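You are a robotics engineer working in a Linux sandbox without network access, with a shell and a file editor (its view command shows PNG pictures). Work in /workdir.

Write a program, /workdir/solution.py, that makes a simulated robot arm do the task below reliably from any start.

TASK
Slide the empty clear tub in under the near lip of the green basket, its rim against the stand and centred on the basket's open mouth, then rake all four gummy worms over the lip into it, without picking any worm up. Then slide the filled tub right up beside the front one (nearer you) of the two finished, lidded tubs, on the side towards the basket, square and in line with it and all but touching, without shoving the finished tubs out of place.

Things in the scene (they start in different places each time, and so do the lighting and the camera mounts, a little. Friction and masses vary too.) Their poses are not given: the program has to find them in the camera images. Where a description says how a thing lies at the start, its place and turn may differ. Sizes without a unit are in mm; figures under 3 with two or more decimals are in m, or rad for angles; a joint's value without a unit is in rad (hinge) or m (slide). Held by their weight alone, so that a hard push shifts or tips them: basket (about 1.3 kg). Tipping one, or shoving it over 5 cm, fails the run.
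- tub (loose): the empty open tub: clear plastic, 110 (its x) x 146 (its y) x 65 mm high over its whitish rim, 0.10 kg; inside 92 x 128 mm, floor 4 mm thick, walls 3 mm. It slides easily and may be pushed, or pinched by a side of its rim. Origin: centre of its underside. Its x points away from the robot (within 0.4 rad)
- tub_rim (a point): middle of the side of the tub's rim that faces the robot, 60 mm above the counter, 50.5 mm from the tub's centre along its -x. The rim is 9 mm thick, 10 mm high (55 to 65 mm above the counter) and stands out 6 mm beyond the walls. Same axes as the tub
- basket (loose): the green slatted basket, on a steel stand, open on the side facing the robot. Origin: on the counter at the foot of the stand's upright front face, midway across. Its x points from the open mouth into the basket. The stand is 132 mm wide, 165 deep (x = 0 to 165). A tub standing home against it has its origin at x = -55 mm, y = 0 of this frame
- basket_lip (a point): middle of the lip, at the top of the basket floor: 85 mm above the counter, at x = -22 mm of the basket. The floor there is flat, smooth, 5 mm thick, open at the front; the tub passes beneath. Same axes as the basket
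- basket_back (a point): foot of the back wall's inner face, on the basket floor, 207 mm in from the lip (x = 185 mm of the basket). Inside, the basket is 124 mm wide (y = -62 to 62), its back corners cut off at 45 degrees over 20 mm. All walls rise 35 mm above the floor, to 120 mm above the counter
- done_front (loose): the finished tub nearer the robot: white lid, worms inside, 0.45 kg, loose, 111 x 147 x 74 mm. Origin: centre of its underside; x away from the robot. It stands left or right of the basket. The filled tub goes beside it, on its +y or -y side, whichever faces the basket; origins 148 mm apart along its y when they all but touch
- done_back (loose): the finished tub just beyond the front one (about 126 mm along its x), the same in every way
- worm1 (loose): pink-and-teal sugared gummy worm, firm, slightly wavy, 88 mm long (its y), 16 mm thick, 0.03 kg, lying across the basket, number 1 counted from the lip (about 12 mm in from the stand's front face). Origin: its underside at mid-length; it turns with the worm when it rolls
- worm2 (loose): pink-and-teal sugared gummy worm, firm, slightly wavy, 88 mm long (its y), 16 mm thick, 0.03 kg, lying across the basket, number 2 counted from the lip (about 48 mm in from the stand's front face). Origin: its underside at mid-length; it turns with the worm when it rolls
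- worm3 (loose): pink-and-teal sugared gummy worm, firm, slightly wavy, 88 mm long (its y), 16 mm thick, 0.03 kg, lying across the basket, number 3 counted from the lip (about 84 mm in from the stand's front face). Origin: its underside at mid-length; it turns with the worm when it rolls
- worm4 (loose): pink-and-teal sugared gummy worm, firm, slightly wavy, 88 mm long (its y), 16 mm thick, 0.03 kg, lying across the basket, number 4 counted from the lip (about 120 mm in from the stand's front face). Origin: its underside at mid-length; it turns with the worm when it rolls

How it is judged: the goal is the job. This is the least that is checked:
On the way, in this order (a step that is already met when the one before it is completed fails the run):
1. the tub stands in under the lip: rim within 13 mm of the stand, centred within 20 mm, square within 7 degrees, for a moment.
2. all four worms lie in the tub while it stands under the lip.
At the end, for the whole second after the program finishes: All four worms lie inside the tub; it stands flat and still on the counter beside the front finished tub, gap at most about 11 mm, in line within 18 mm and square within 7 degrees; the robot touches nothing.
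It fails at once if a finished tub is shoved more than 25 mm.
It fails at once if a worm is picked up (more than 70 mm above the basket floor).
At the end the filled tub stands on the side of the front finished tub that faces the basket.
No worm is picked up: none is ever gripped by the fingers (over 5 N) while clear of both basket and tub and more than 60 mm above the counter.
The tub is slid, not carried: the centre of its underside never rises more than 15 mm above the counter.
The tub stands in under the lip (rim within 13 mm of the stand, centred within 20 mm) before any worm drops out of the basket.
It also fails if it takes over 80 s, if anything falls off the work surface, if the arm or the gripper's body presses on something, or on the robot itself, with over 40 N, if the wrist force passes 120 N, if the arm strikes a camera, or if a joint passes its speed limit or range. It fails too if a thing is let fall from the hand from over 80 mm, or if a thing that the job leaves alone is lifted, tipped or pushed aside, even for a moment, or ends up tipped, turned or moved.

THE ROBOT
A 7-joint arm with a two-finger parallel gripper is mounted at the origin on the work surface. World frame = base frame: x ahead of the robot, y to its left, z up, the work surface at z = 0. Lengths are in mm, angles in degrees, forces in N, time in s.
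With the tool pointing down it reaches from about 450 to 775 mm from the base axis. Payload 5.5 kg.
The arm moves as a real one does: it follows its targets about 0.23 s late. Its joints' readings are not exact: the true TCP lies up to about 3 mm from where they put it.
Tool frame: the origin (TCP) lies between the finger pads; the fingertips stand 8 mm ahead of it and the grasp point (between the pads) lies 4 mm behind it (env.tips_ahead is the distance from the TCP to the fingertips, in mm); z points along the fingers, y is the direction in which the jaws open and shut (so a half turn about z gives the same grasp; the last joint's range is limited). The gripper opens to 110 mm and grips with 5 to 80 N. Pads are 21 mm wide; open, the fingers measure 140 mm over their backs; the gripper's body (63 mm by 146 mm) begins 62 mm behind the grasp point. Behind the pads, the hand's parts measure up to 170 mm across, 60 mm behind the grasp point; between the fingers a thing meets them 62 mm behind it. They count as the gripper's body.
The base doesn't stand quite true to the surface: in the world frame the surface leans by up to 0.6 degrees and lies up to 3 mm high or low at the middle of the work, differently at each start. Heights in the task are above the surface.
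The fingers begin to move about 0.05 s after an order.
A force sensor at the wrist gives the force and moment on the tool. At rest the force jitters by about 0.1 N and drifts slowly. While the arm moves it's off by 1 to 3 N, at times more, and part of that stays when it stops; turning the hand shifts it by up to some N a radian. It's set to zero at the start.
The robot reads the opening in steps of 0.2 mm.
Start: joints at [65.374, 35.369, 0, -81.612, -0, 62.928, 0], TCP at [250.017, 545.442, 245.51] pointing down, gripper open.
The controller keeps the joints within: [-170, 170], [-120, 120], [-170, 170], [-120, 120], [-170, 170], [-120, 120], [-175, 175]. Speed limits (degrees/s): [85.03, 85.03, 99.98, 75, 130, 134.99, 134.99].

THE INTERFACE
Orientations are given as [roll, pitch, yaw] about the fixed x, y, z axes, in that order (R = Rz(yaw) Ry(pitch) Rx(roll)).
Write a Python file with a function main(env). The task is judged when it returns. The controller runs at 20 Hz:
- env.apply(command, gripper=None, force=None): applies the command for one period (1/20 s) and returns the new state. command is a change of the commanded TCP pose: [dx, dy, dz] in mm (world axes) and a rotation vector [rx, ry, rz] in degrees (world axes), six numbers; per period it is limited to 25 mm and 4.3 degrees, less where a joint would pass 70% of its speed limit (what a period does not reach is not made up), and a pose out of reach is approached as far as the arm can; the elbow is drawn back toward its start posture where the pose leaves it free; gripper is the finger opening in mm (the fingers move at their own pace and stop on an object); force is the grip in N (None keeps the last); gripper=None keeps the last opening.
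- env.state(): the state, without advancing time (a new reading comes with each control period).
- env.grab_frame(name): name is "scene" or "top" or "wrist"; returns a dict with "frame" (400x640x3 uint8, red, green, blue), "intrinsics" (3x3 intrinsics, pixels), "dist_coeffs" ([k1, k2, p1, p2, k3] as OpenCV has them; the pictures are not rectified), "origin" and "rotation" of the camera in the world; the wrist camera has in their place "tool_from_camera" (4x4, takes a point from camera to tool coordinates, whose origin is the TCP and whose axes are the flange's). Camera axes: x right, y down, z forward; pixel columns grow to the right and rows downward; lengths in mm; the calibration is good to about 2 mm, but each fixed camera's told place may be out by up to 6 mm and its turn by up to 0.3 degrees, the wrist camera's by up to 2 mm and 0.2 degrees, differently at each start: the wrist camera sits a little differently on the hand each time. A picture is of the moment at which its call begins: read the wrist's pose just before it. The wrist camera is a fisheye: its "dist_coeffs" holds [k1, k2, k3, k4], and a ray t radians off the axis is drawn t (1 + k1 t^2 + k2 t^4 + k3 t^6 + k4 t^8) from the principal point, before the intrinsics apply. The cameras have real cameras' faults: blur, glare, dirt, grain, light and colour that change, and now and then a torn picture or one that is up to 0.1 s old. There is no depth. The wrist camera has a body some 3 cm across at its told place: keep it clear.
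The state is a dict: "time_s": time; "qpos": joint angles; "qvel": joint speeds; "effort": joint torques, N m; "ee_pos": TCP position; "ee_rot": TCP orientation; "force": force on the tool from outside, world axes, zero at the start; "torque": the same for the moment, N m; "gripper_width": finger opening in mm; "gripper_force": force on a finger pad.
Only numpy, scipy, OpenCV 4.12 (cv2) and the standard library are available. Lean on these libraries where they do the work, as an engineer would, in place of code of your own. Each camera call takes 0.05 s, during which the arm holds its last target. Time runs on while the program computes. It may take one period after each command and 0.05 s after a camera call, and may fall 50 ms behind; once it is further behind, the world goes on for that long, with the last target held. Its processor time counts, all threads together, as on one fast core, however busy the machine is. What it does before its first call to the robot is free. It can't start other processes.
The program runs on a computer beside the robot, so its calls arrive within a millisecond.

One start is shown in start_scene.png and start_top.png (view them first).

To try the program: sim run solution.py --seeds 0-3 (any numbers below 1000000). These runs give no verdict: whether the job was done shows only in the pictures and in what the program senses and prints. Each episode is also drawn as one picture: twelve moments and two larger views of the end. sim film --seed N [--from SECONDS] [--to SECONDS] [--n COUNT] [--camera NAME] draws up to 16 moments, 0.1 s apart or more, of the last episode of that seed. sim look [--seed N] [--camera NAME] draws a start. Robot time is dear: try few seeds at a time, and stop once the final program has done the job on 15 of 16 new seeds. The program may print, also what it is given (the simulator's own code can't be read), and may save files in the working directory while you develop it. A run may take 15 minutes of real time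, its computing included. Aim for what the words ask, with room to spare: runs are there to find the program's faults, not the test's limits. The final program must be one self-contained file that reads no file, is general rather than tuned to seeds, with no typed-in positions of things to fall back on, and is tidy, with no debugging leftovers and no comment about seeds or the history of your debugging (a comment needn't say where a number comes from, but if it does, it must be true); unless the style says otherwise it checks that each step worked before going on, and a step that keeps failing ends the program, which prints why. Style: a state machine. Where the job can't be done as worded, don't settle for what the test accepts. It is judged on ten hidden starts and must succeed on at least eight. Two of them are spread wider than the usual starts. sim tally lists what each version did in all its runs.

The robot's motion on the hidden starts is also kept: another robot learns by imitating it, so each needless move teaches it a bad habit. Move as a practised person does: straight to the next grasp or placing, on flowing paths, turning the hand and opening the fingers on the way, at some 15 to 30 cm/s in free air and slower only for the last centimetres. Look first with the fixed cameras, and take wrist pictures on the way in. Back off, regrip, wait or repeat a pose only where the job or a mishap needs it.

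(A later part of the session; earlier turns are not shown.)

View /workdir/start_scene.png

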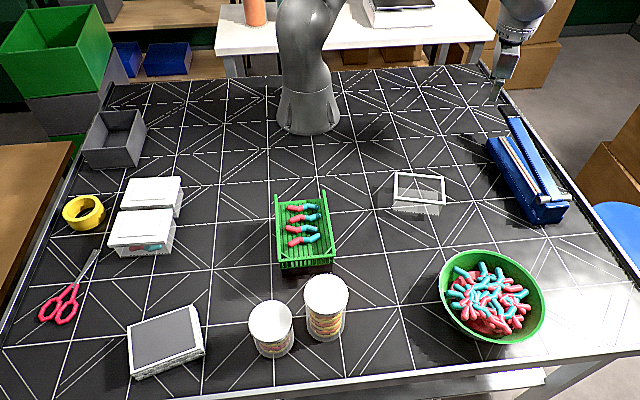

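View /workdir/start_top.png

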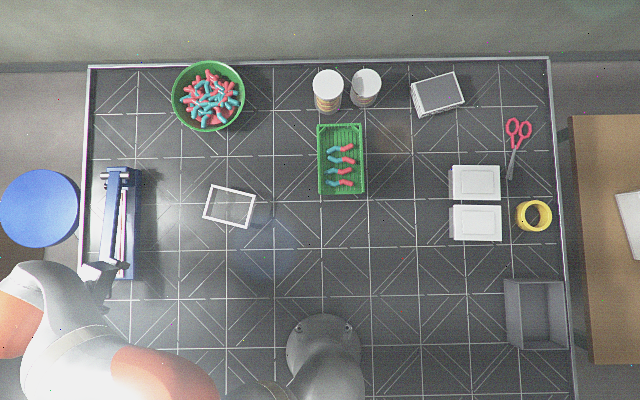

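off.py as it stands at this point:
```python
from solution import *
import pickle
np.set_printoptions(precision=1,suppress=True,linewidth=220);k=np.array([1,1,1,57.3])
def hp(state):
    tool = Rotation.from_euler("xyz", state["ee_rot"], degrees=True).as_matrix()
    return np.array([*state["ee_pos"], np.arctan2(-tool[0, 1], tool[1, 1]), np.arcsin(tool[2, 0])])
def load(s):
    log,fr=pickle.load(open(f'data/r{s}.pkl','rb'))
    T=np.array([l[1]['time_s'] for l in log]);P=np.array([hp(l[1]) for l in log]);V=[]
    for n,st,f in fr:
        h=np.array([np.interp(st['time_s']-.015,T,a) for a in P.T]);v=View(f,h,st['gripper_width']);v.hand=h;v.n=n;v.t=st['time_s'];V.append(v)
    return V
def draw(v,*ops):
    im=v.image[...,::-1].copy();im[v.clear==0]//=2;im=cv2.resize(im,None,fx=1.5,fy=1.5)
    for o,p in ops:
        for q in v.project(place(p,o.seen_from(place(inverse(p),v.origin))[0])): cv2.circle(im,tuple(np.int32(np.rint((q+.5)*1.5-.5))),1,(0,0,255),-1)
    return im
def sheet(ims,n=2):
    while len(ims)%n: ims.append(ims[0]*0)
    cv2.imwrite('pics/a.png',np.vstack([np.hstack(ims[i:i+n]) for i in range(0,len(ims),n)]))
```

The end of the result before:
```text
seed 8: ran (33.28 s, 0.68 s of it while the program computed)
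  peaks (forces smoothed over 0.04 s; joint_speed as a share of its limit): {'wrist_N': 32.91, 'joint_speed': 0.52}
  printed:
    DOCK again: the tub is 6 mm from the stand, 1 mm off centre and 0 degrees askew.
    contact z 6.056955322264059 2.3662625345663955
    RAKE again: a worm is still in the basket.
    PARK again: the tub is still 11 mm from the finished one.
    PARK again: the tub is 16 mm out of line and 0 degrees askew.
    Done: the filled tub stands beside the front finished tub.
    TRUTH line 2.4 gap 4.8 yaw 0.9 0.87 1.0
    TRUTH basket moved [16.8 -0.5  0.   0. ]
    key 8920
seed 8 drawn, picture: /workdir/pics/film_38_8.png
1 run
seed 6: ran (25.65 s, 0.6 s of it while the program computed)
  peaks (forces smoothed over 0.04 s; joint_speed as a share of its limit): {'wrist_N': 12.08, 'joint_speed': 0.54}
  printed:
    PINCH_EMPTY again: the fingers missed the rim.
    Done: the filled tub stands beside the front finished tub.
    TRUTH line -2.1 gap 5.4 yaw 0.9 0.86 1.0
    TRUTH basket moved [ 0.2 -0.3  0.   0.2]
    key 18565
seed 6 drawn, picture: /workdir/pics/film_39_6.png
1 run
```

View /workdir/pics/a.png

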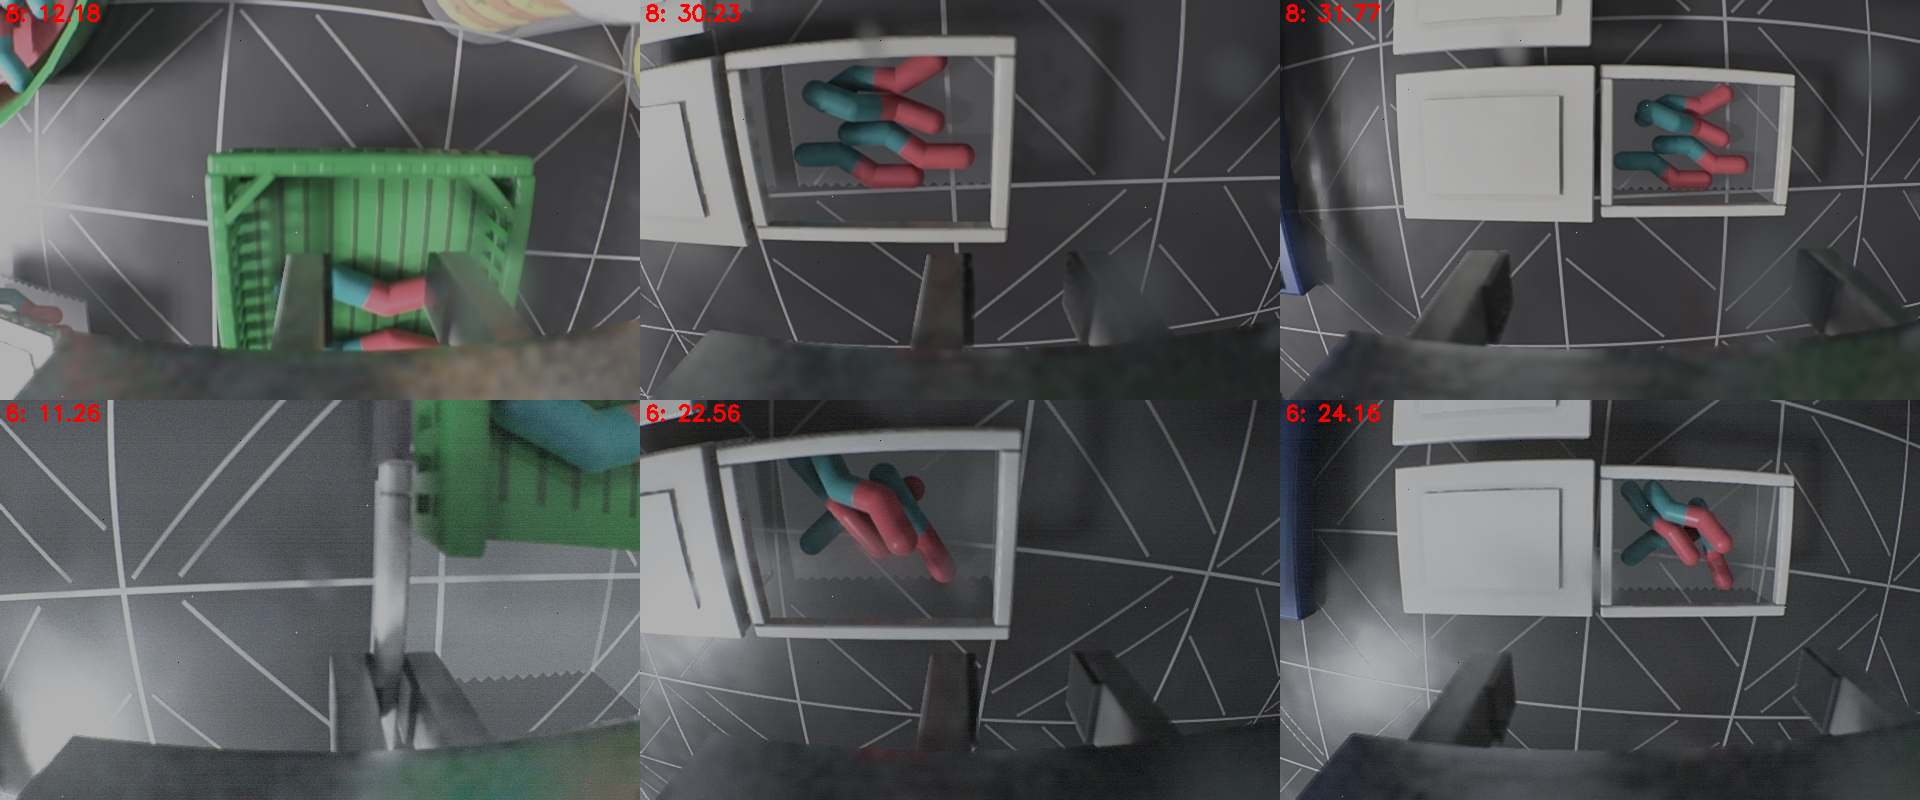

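```bash
cd /workdir; cat > t10.py <<'E'
from off import *
V=load(8);W=[v for v in V if v.n=='wrist']
b=best_fit(V[0],BASKET,search(V[:2],BASKET,700,.4)[1][0])[0];print('top',b*k);b[2]=3;ims=[]
for i,v in enumerate(W):
    p,q=best_fit(v,BASKET,b)
    if q>.1: print(i,round(v.t,1),p*k,round(q,2),v.hand[:3])
    if i in(4,5): ims.append(draw(v,(BASKET,p)))
S=[v for v in V if v.n=='scene'];g=best_fit(S[0],BASKET,b*[1,1,0,1])[0]
for v in S: print('scene',round(v.t,1),fit(v,BASKET,g)[0]*k)
sheet(ims)
E
python3 t10.py; sed -n '/^class Job/,$p' solution.py
```

View /workdir/pics/a.png

```text
top [528.8  43.9  -0.    5.8]
4 8.9 [528.   47.    3.    5.4] 0.14 [441.1  99.7  60.4]
5 9.7 [528.6  47.6   3.    5.2] 0.16 [448.7  99.7  60.4]
6 11.9 [527.1  50.7   3.    5.5] 0.43 [641.6  70.2 164.6]
7 12.0 [527.8  49.3   3.    5.7] 0.38 [664.6  66.5 159.2]
8 12.2 [528.4  48.8   3.    4.8] 0.32 [678.6  64.4 149.3]
9 16.1 [532.2  41.9   3.    5.3] 0.18 [462.4 -33.7 215. ]
10 17.4 [526.2  45.3   3.    7.2] 0.28 [557.1  25.7 173.7]
11 17.6 [538.9  47.9   3.    6.4] 0.3 [576.4  38.  170.4]
12 17.7 [539.6  48.2   3.    6.4] 0.29 [588.5  45.8 162.3]
13 20.8 [531.5  47.9   3.    4.9] 0.23 [464.2 -34.  124.2]
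14 22.3 [531.5  48.    3.    5.2] 0.18 [463.5 -35.2  58.5]
scene 0.1 [537.7  44.6  -0.    5.6]
scene 16.1 [539.   44.3  -0.    5.5]
scene 20.8 [538.4  44.2  -0.    5.5]
scene 24.3 [538.4  44.3  -0.    5.5]
scene 25.1 [538.5  44.4  -0.    5.5]
scene 28.9 [538.5  44.2  -0.    5.6]
scene 31.8 [538.5  44.3  -0.    5.5]
class Job:
    """One method per state: it does its step, checks it and returns the next state."""

    FIXED_CAMERAS = ("top", "scene")
    CAMERA_WEIGHTS = np.array([[1, 1, 1, 1], [0.1, 0.5, 1, 0.3]])    # per figure; the scene camera is poor at x

    def __init__(self, env):
        self.arm = Arm(env)
        self.tips_ahead = env.tips_ahead
        self.tries = Counter()
        self.tub = self.basket = self.finished = None   # best known poses
        self.surveyed = {}      # outline -> its pose at the start according to each fixed camera
        self.basket_to_finished = None
        self.side = None        # +1 if the basket is on the finished tub's +y side, else -1
        self.grip = None        # the hand's pose in the tub's frame
        self.lean = 0.0
        self.nudged = 0.0       # how far the basket has been eased back to make room
        self.stroke = (RAKE_START, 0.0, OPENING)        # the next rake stroke's x, y and finger opening

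    def run(self):
        steps = {State.SURVEY: self.survey, State.PINCH_EMPTY: self.pinch_empty, State.DOCK: self.dock,
                 State.RAKE: self.rake, State.INSPECT: self.inspect, State.PINCH_FULL: self.pinch_full,
                 State.PARK: self.park, State.LEAVE: self.leave}
        state = State.SURVEY
        try:
            while state is not State.DONE:
                state = steps[state]()
            print("Done: the filled tub stands beside the front finished tub.")
        except Failure as reason:
            print(f"Stopped in {state.name}: {reason}.")
            self.withdraw()

    def retry(self, state, reason):
        self.tries[state] += 1
        if self.tries[state] >= MAX_TRIES:
            raise Failure(f"{reason} after {MAX_TRIES} tries")
        print(f"{state.name} again: {reason}.")
        return state

    # ---- states

    def survey(self):
        """Find the tub, the basket and the front finished tub with the fixed cameras."""
        views = [self.arm.look(camera) for camera in self.FIXED_CAMERAS]
        weights = self.CAMERA_WEIGHTS.copy()
        for name, pattern, outline, max_x, max_yaw in (("tub", RIM, RIM, 700, 0.6),
                                                       ("basket", BASKET, BASKET, 700, 0.4),
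                                                       ("finished tubs", LID_PAIR, LID, 640, 0.3)):
            score, guesses = search(views, pattern, max_x, max_yaw)
            poses, shares = zip(*(best_fit(view, outline, guess) for view, guess in zip(views, guesses)))
            if score < 0.45 or max(shares) < 0.45:
                return self.retry(State.SURVEY, f"no clear sight of the {name}")
            self.surveyed[outline] = poses
            weights *= np.array(shares)[:, None] ** 3 + 1e-3
        self.tub, self.basket, self.finished = (np.average(self.surveyed[outline], axis=0, weights=weights)
                                                for outline in (RIM, BASKET, LID))
        self.basket_to_finished = (self.finished - self.basket)[:3]
        self.side = np.sign(relative(self.finished, self.basket)[1])
        return State.PINCH_EMPTY

    def pinch_empty(self):
        """Pinch the short side that will lead, or the other one if the hand would have no room there."""
        route = self.dock_route()
        leading = -np.sign(relative(self.basket, self.tub)[1])
        self.choose_grip(leading, route)
        body = place(self.hand_at(self.tub), corners(-BODY_X, BODY_X + 25, BODY_Y + 10))
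        fingers = place(self.hand_at(route[-1]), corners(-40, 20, OPENING / 2 + FINGER_THICKNESS + 3))
        if (len(overlap(body, place(self.basket, corners(LIP_X, OUTER_BACK, OUTER_Y))))
                or len(overlap(fingers, place(self.finished, corners(-LID_X, LID_PITCH + LID_X, LID_Y))))):
            self.choose_grip(-leading, route)

        above = self.hand_at(self.tub, 150)
        waypoints = [above, self.hand_at(self.tub)]
        midway = (self.arm.target + above) / 2
        radius = np.linalg.norm(midway[:2])
        if radius < MIN_WRIST_REACH and np.linalg.norm((above - midway)[:2]) > 150:
            midway[:2] *= (MIN_WRIST_REACH + 30) / radius       # swing round the base
            waypoints.insert(0, midway)
        surveyed = self.tub
        self.tub = self.approach(self.arm.path(waypoints, FREE_SPEED, blend=150, creep=4), RIM, self.tub, 150, OPENING)
        if not self.close_on_rim(under_lip=False):
            self.withdraw()
            self.sight_tub(self.arm.look("wrist"))
            return self.retry(State.PINCH_EMPTY, "the fingers missed the rim")
        self.basket[:3] += (self.tub - surveyed)[:3]        # the fixed cameras err alike for both
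        return State.DOCK

    def dock(self):
        """Slide the tub in until its rim meets the stand."""
        route = self.dock_route()
        self.slide_tub(route[-1:] if self.tries[State.DOCK] else route, 8)
        self.basket[2] = self.tub[2]
        basket, share = fit(self.arm.look("wrist"), BASKET, self.basket, reach=11)
        if share > 0.08:
            self.basket = basket
        x, y, _, yaw = relative(self.basket, self.tub)
        if x < -TUB_X - 5 or abs(y) > 7 or abs(yaw) > np.radians(4):
            return self.retry(State.DOCK, f"the tub is {-TUB_X - x:.0f} mm from the stand, {abs(y):.0f} mm off centre "
                                          f"and {abs(np.degrees(yaw)):.0f} degrees askew")
        self.finished[:3] = self.basket[:3] + self.basket_to_finished
        self.arm.set_jaws(OPENING)
        return State.RAKE

    def rake(self):
        """Set the fingers down behind the worms and draw them over the lip, ending above the next pinch."""
        x, y, opening = self.stroke
        low = FLOOR_Z + self.tips_ahead + RAKE_CLEARANCE - self.tries[State.RAKE]
        high = WALL_TOP + self.tips_ahead + 40
        lift = np.r_[self.arm.target[:2], self.basket[2] + high, self.arm.target[3:]]
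        path = self.arm.path([lift, self.over_basket(x, y, high), self.over_basket(x, y, low)],
                             SLIDE_SPEED, blend=45, creep=6)
        self.basket = self.approach(path, BASKET_FROM_ABOVE, self.basket, 90, opening)

        self.choose_grip(self.side, self.park_route())
        self.arm.tare()
        rise = 0.0
        for hand in self.arm.path([self.over_basket(LIP_X - 22, y, low), self.hand_at(self.tub, 66)],
                                  RAKE_SPEED, blend=20):
            if self.arm.force()[2] > SCRAPE_FORCE:
                rise = min(rise + 0.6, RAKE_CLEARANCE)
            self.arm.step(hand + (0, 0, rise, 0, 0))
        self.arm.settle(3.0)
        return State.INSPECT

    def inspect(self):
        """See that the basket is empty and the worms are in the tub."""
        scene, wrist = self.arm.look("scene"), self.arm.look("wrist")
        basket, share = fit(scene, BASKET, self.surveyed[BASKET][1])
        mouth, mouth_share = best_fit(wrist, BASKET, self.basket)
        if share < 0.25 and mouth_share < 0.1:
            return self.retry(State.INSPECT, "no clear sight of the basket")
        # Worms down in the tub show just beyond the lip, so a strip along it is left out.
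        left = np.vstack([worm_points(scene, basket, LIP_X + 4, INNER_BACK, INNER_Y, FLOOR_Z),
                          worm_points(wrist, mouth, LIP_X + 2, INNER_BACK, INNER_Y, FLOOR_Z)])
        self.sight_tub(wrist)
        if len(left) > WORM_SIGN:
            opening = OPENING if np.ptp(left[:, 1]) > 60 else NARROW_OPENING
            x = min(left[:, 0].max() + 25, RAKE_START)
            room = INNER_Y - opening / 2 - FINGER_THICKNESS - (15 if x > 145 else 5)    # the back corners are cut off
            self.stroke = (x, np.clip(left[:, 1].mean(), -room, room), opening)
            return self.retry(State.RAKE, "a worm is still in the basket")
        fault = self.contents_fault(wrist)
        if fault:
            return self.retry(State.INSPECT, fault)
        return State.PINCH_FULL

    def pinch_full(self):
        """Pinch the short side that will face away from the finished tub."""
        for hand in self.arm.path([self.hand_at(self.tub, 30), self.hand_at(self.tub)], SLIDE_SPEED, creep=5):
            self.arm.step(hand, OPENING)
            if self.arm.force()[2] > TOUCH_FORCE:
                break
        else:
            self.arm.settle()
            if self.close_on_rim(under_lip=True):
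                return State.PARK
        self.withdraw()
        self.retry(State.PINCH_FULL, "the fingers missed the rim")
        return State.INSPECT

    def park(self):
        """Slide the tub up beside the front finished tub."""
        route = self.park_route()
        nudge = stand_intrusion(route[-1], self.basket)
        if nudge > 1:
            print(f"The basket's stand is in the tub's place: easing it back by {nudge:.0f} mm.")
        self.slide_tub(route[-1:] if self.tries[State.PARK] else route, 8 + nudge)
        self.basket[:3] += nudge * turn(self.tub[3])[:, 0]
        self.nudged += nudge

        gap = self.measure_gap()
        if gap > 7.5:
            planned = self.side * relative(self.finished, self.tub)[1] - TUB_Y - LID_Y
            self.finished = compose(self.finished, (0, 0.7 * self.side * (planned - gap), 0, 0))
            return self.retry(State.PARK, f"the tub is still {gap:.0f} mm from the finished one")
        return State.LEAVE

    def leave(self):
        """Let go, and check from above that the tub stands in line and square."""
        self.withdraw()
        view = self.arm.look("wrist")
        if not self.sight_tub(view):
            return self.retry(State.LEAVE, "no clear sight of the parked tub")
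        self.finished[2] = self.tub[2]
        lid, share = fit(view, LID_LONG_SIDES, self.finished, reach=16)
        if share > 0.15:
            self.finished = compose(self.finished, relative(self.finished, lid) * (1, 0, 0, 0))
        x, _, _, yaw = relative(self.finished, self.tub)
        if abs(x) <= 10 and abs(yaw) <= np.radians(4):
            return State.DONE
        if self.nudged > MAX_BASKET_NUDGE - 1:
            raise Failure(f"the basket's stand keeps the tub {abs(x):.0f} mm out of line")
        self.retry(State.PARK, f"the tub is {abs(x):.0f} mm out of line and {abs(np.degrees(yaw)):.0f} degrees askew")
        self.choose_grip(self.side, self.park_route()[-1:])
        return State.PINCH_FULL

    # ---- routes

    def dock_route(self):
        """Tub poses from where it stands to just beyond touching the stand."""
        entry, home = (compose(self.basket, (x, 0, 0, 0)) for x in (LANE_X - 5, 1.5 - TUB_X))
        return [*self.round_stand(self.tub, entry, OUTER_Y + TUB_Y + BODY_Y), entry, home]

    def park_route(self):
        """Tub poses from under the lip to the place beside the finished tub."""
        goal = compose(self.finished, (0, self.side * (TUB_Y + LID_Y + PARK_GAP), 0, 0))
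        blocked = stand_intrusion(goal, self.basket)
        goal = compose(goal, (-max(min(blocked, 3), blocked + self.nudged - MAX_BASKET_NUDGE), 0, 0, 0))
        entry = compose(goal, (0, self.side * 25, 0, 0))
        if stand_intrusion(entry, self.basket, 8) > 0:      # no room to come in from the side: come from the front
            entry = compose(goal, (-stand_intrusion(entry, self.basket, 8) - 15, self.side * 4, 0, 0))
        out = compose(self.basket, (LANE_X, 0, 0, 0))
        return [out, *self.round_stand(entry, out, STAND_Y + TUB_Y + 15), entry, goal]

    def round_stand(self, aside, in_front, berth):
        """The tub pose, if one is needed, that takes it round the stand's corner between two poses."""
        if not any(stand_intrusion(pose, self.basket, 8) > 0 for pose in np.linspace(aside, in_front, 30)):
            return []
        return [compose(self.basket, (LANE_X - 5, np.clip(relative(self.basket, aside)[1], -berth, berth), 0, 0))]

    # ---- shared moves and measurements

    def choose_grip(self, side, route):
        """Plan a pinch on the tub's +y or -y side, leaning enough to reach all along the route."""
        self.grip = np.array([PINCH_X, side * (TUB_Y - RIM_WIDTH / 2), PINCH_Z, 0])
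        poses = np.vstack([np.linspace(a, b, 6) for a, b in zip([self.tub, *route], route)])
        self.lean = min(max(lean_needed(compose(pose, self.grip)) for pose in poses), MAX_LEAN_AT_BASKET)

    def hand_at(self, tub, above=0.0):
        return np.append(compose(tub, self.grip + (0, 0, above, 0)), self.lean)

    def over_basket(self, x, y, z):
        return np.append(compose(self.basket, (x, y, z, 0)), 0.0)

    def approach(self, path, outline, guess, sight, opening):
        """Follow a path down to a thing, bending it to suit wrist pictures taken from `sight` mm before its end.

        Returns the thing's pose. The median of the pictures rules out a stale or torn one.
        """
        end = relative(guess, path[-1])
        pose, sightings, pictures, shift = guess, [], 0, np.zeros(5)
        wanted = shift
        for i in range(len(path) + 8):
            shift = shift + (wanted - shift) / np.clip(len(path) - i, 1, 3)
            self.arm.step(path[min(i, len(path) - 1)] + shift, opening)
            if self.arm.force()[2] > TOUCH_FORCE:       # the thing stands higher than it looked
                self.arm.step(self.arm.pose() + (0, 0, RAKE_CLEARANCE, 0, 0))
                self.arm.settle()
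                return np.r_[pose[:2], self.arm.target[2] - end[2], pose[3]]
            if i >= len(path) and self.arm.lag() < 1:
                break
            if pictures < 3 and i % 2 == 0 and np.linalg.norm((self.arm.pose() - path[-1])[:3]) < sight:
                pictures += 1
                seen, share = fit(self.arm.look("wrist"), outline, guess, reach=14, height_slack=5.0)
                if share > 0.3 and abs(seen[2]) < 14:
                    sightings.append(seen)
                    pose = np.median(sightings if len(sightings) == 3 else [guess, *sightings], axis=0)
                    wanted = np.append(compose(pose, end) - path[-1][:4], 0)
        self.arm.settle()
        return pose

    def close_on_rim(self, under_lip):
        """Shut the jaws and see how the tub sits in them; tells whether they hold the rim."""
        self.arm.tare()
        if abs(self.arm.set_jaws(0.0) - RIM_WIDTH) > 3:
            return False
        hand = self.arm.pose()
        expected = compose(hand, inverse(self.grip))
        seen, share = fit(self.arm.look("wrist"), RIM, expected, reach=6, height_slack=1.0)
        shift = relative(expected, seen) * ((0, 1, 0, 0) if under_lip else 1)   # the lip hides the far side
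        self.tub = compose(expected, shift) if share > 0.15 else expected
        self.grip = relative(self.tub, hand)
        return True

    def slide_tub(self, route, creep):
        self.arm.slide([self.hand_at(pose) for pose in route], creep)
        if abs(self.arm.opening() - RIM_WIDTH) > 3:
            raise Failure("the rim has slipped out of the fingers")
        self.tub = compose(self.arm.pose(), inverse(self.grip))

    def sight_tub(self, view):
        """Update the tub's pose from a wrist picture taken at rest; tells whether it was seen."""
        tub, share = best_fit(view, RIM, self.tub, height_slack=2.0)
        if share > 0.25:
            self.tub = tub
        return share > 0.25

    def measure_gap(self):
        """The gap to the finished tub as the scene camera, which looks along it, sees it; as reckoned if it cannot."""
        offset = relative(self.finished, self.tub) * (1, 1, 0, 1)
        lid = np.append(self.surveyed[LID][1][:3], self.finished[3])
        tub, share = fit(self.arm.look("scene"), RIM, compose(lid, offset))
        if share > 0.45:
            offset = relative(lid, tub)
        return self.side * offset[1] - TUB_Y - LID_Y

    def contents_fault(self, view):
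        """What is wrong with the worms in and around the tub, if anything."""
        points = worm_points(view, self.tub, -TUB_X - 80, TUB_X, TUB_Y + 10, 2 * WORM_RADIUS)
        spilt = np.count_nonzero(points[:, 0] < -TUB_X - 25)
        if spilt > 2 * WORM_SIGN:
            return "a worm has missed the tub"
        if len(points) < WORM_SIGN:
            return "no worms are to be seen in the tub"
        return None

    def withdraw(self):
        """Let go and lift the fingers clear of the tub and the basket."""
        here = self.arm.pose()
        clear = WALL_TOP + self.tips_ahead + 20
        if here[2] < clear:
            self.arm.set_jaws(OPENING)
            for hand in self.arm.path([np.r_[here[:2], clear, here[3:]]], SLIDE_SPEED):
                self.arm.step(hand)
            self.arm.settle(3.0)


def main(env):
    Job(env).run()
```

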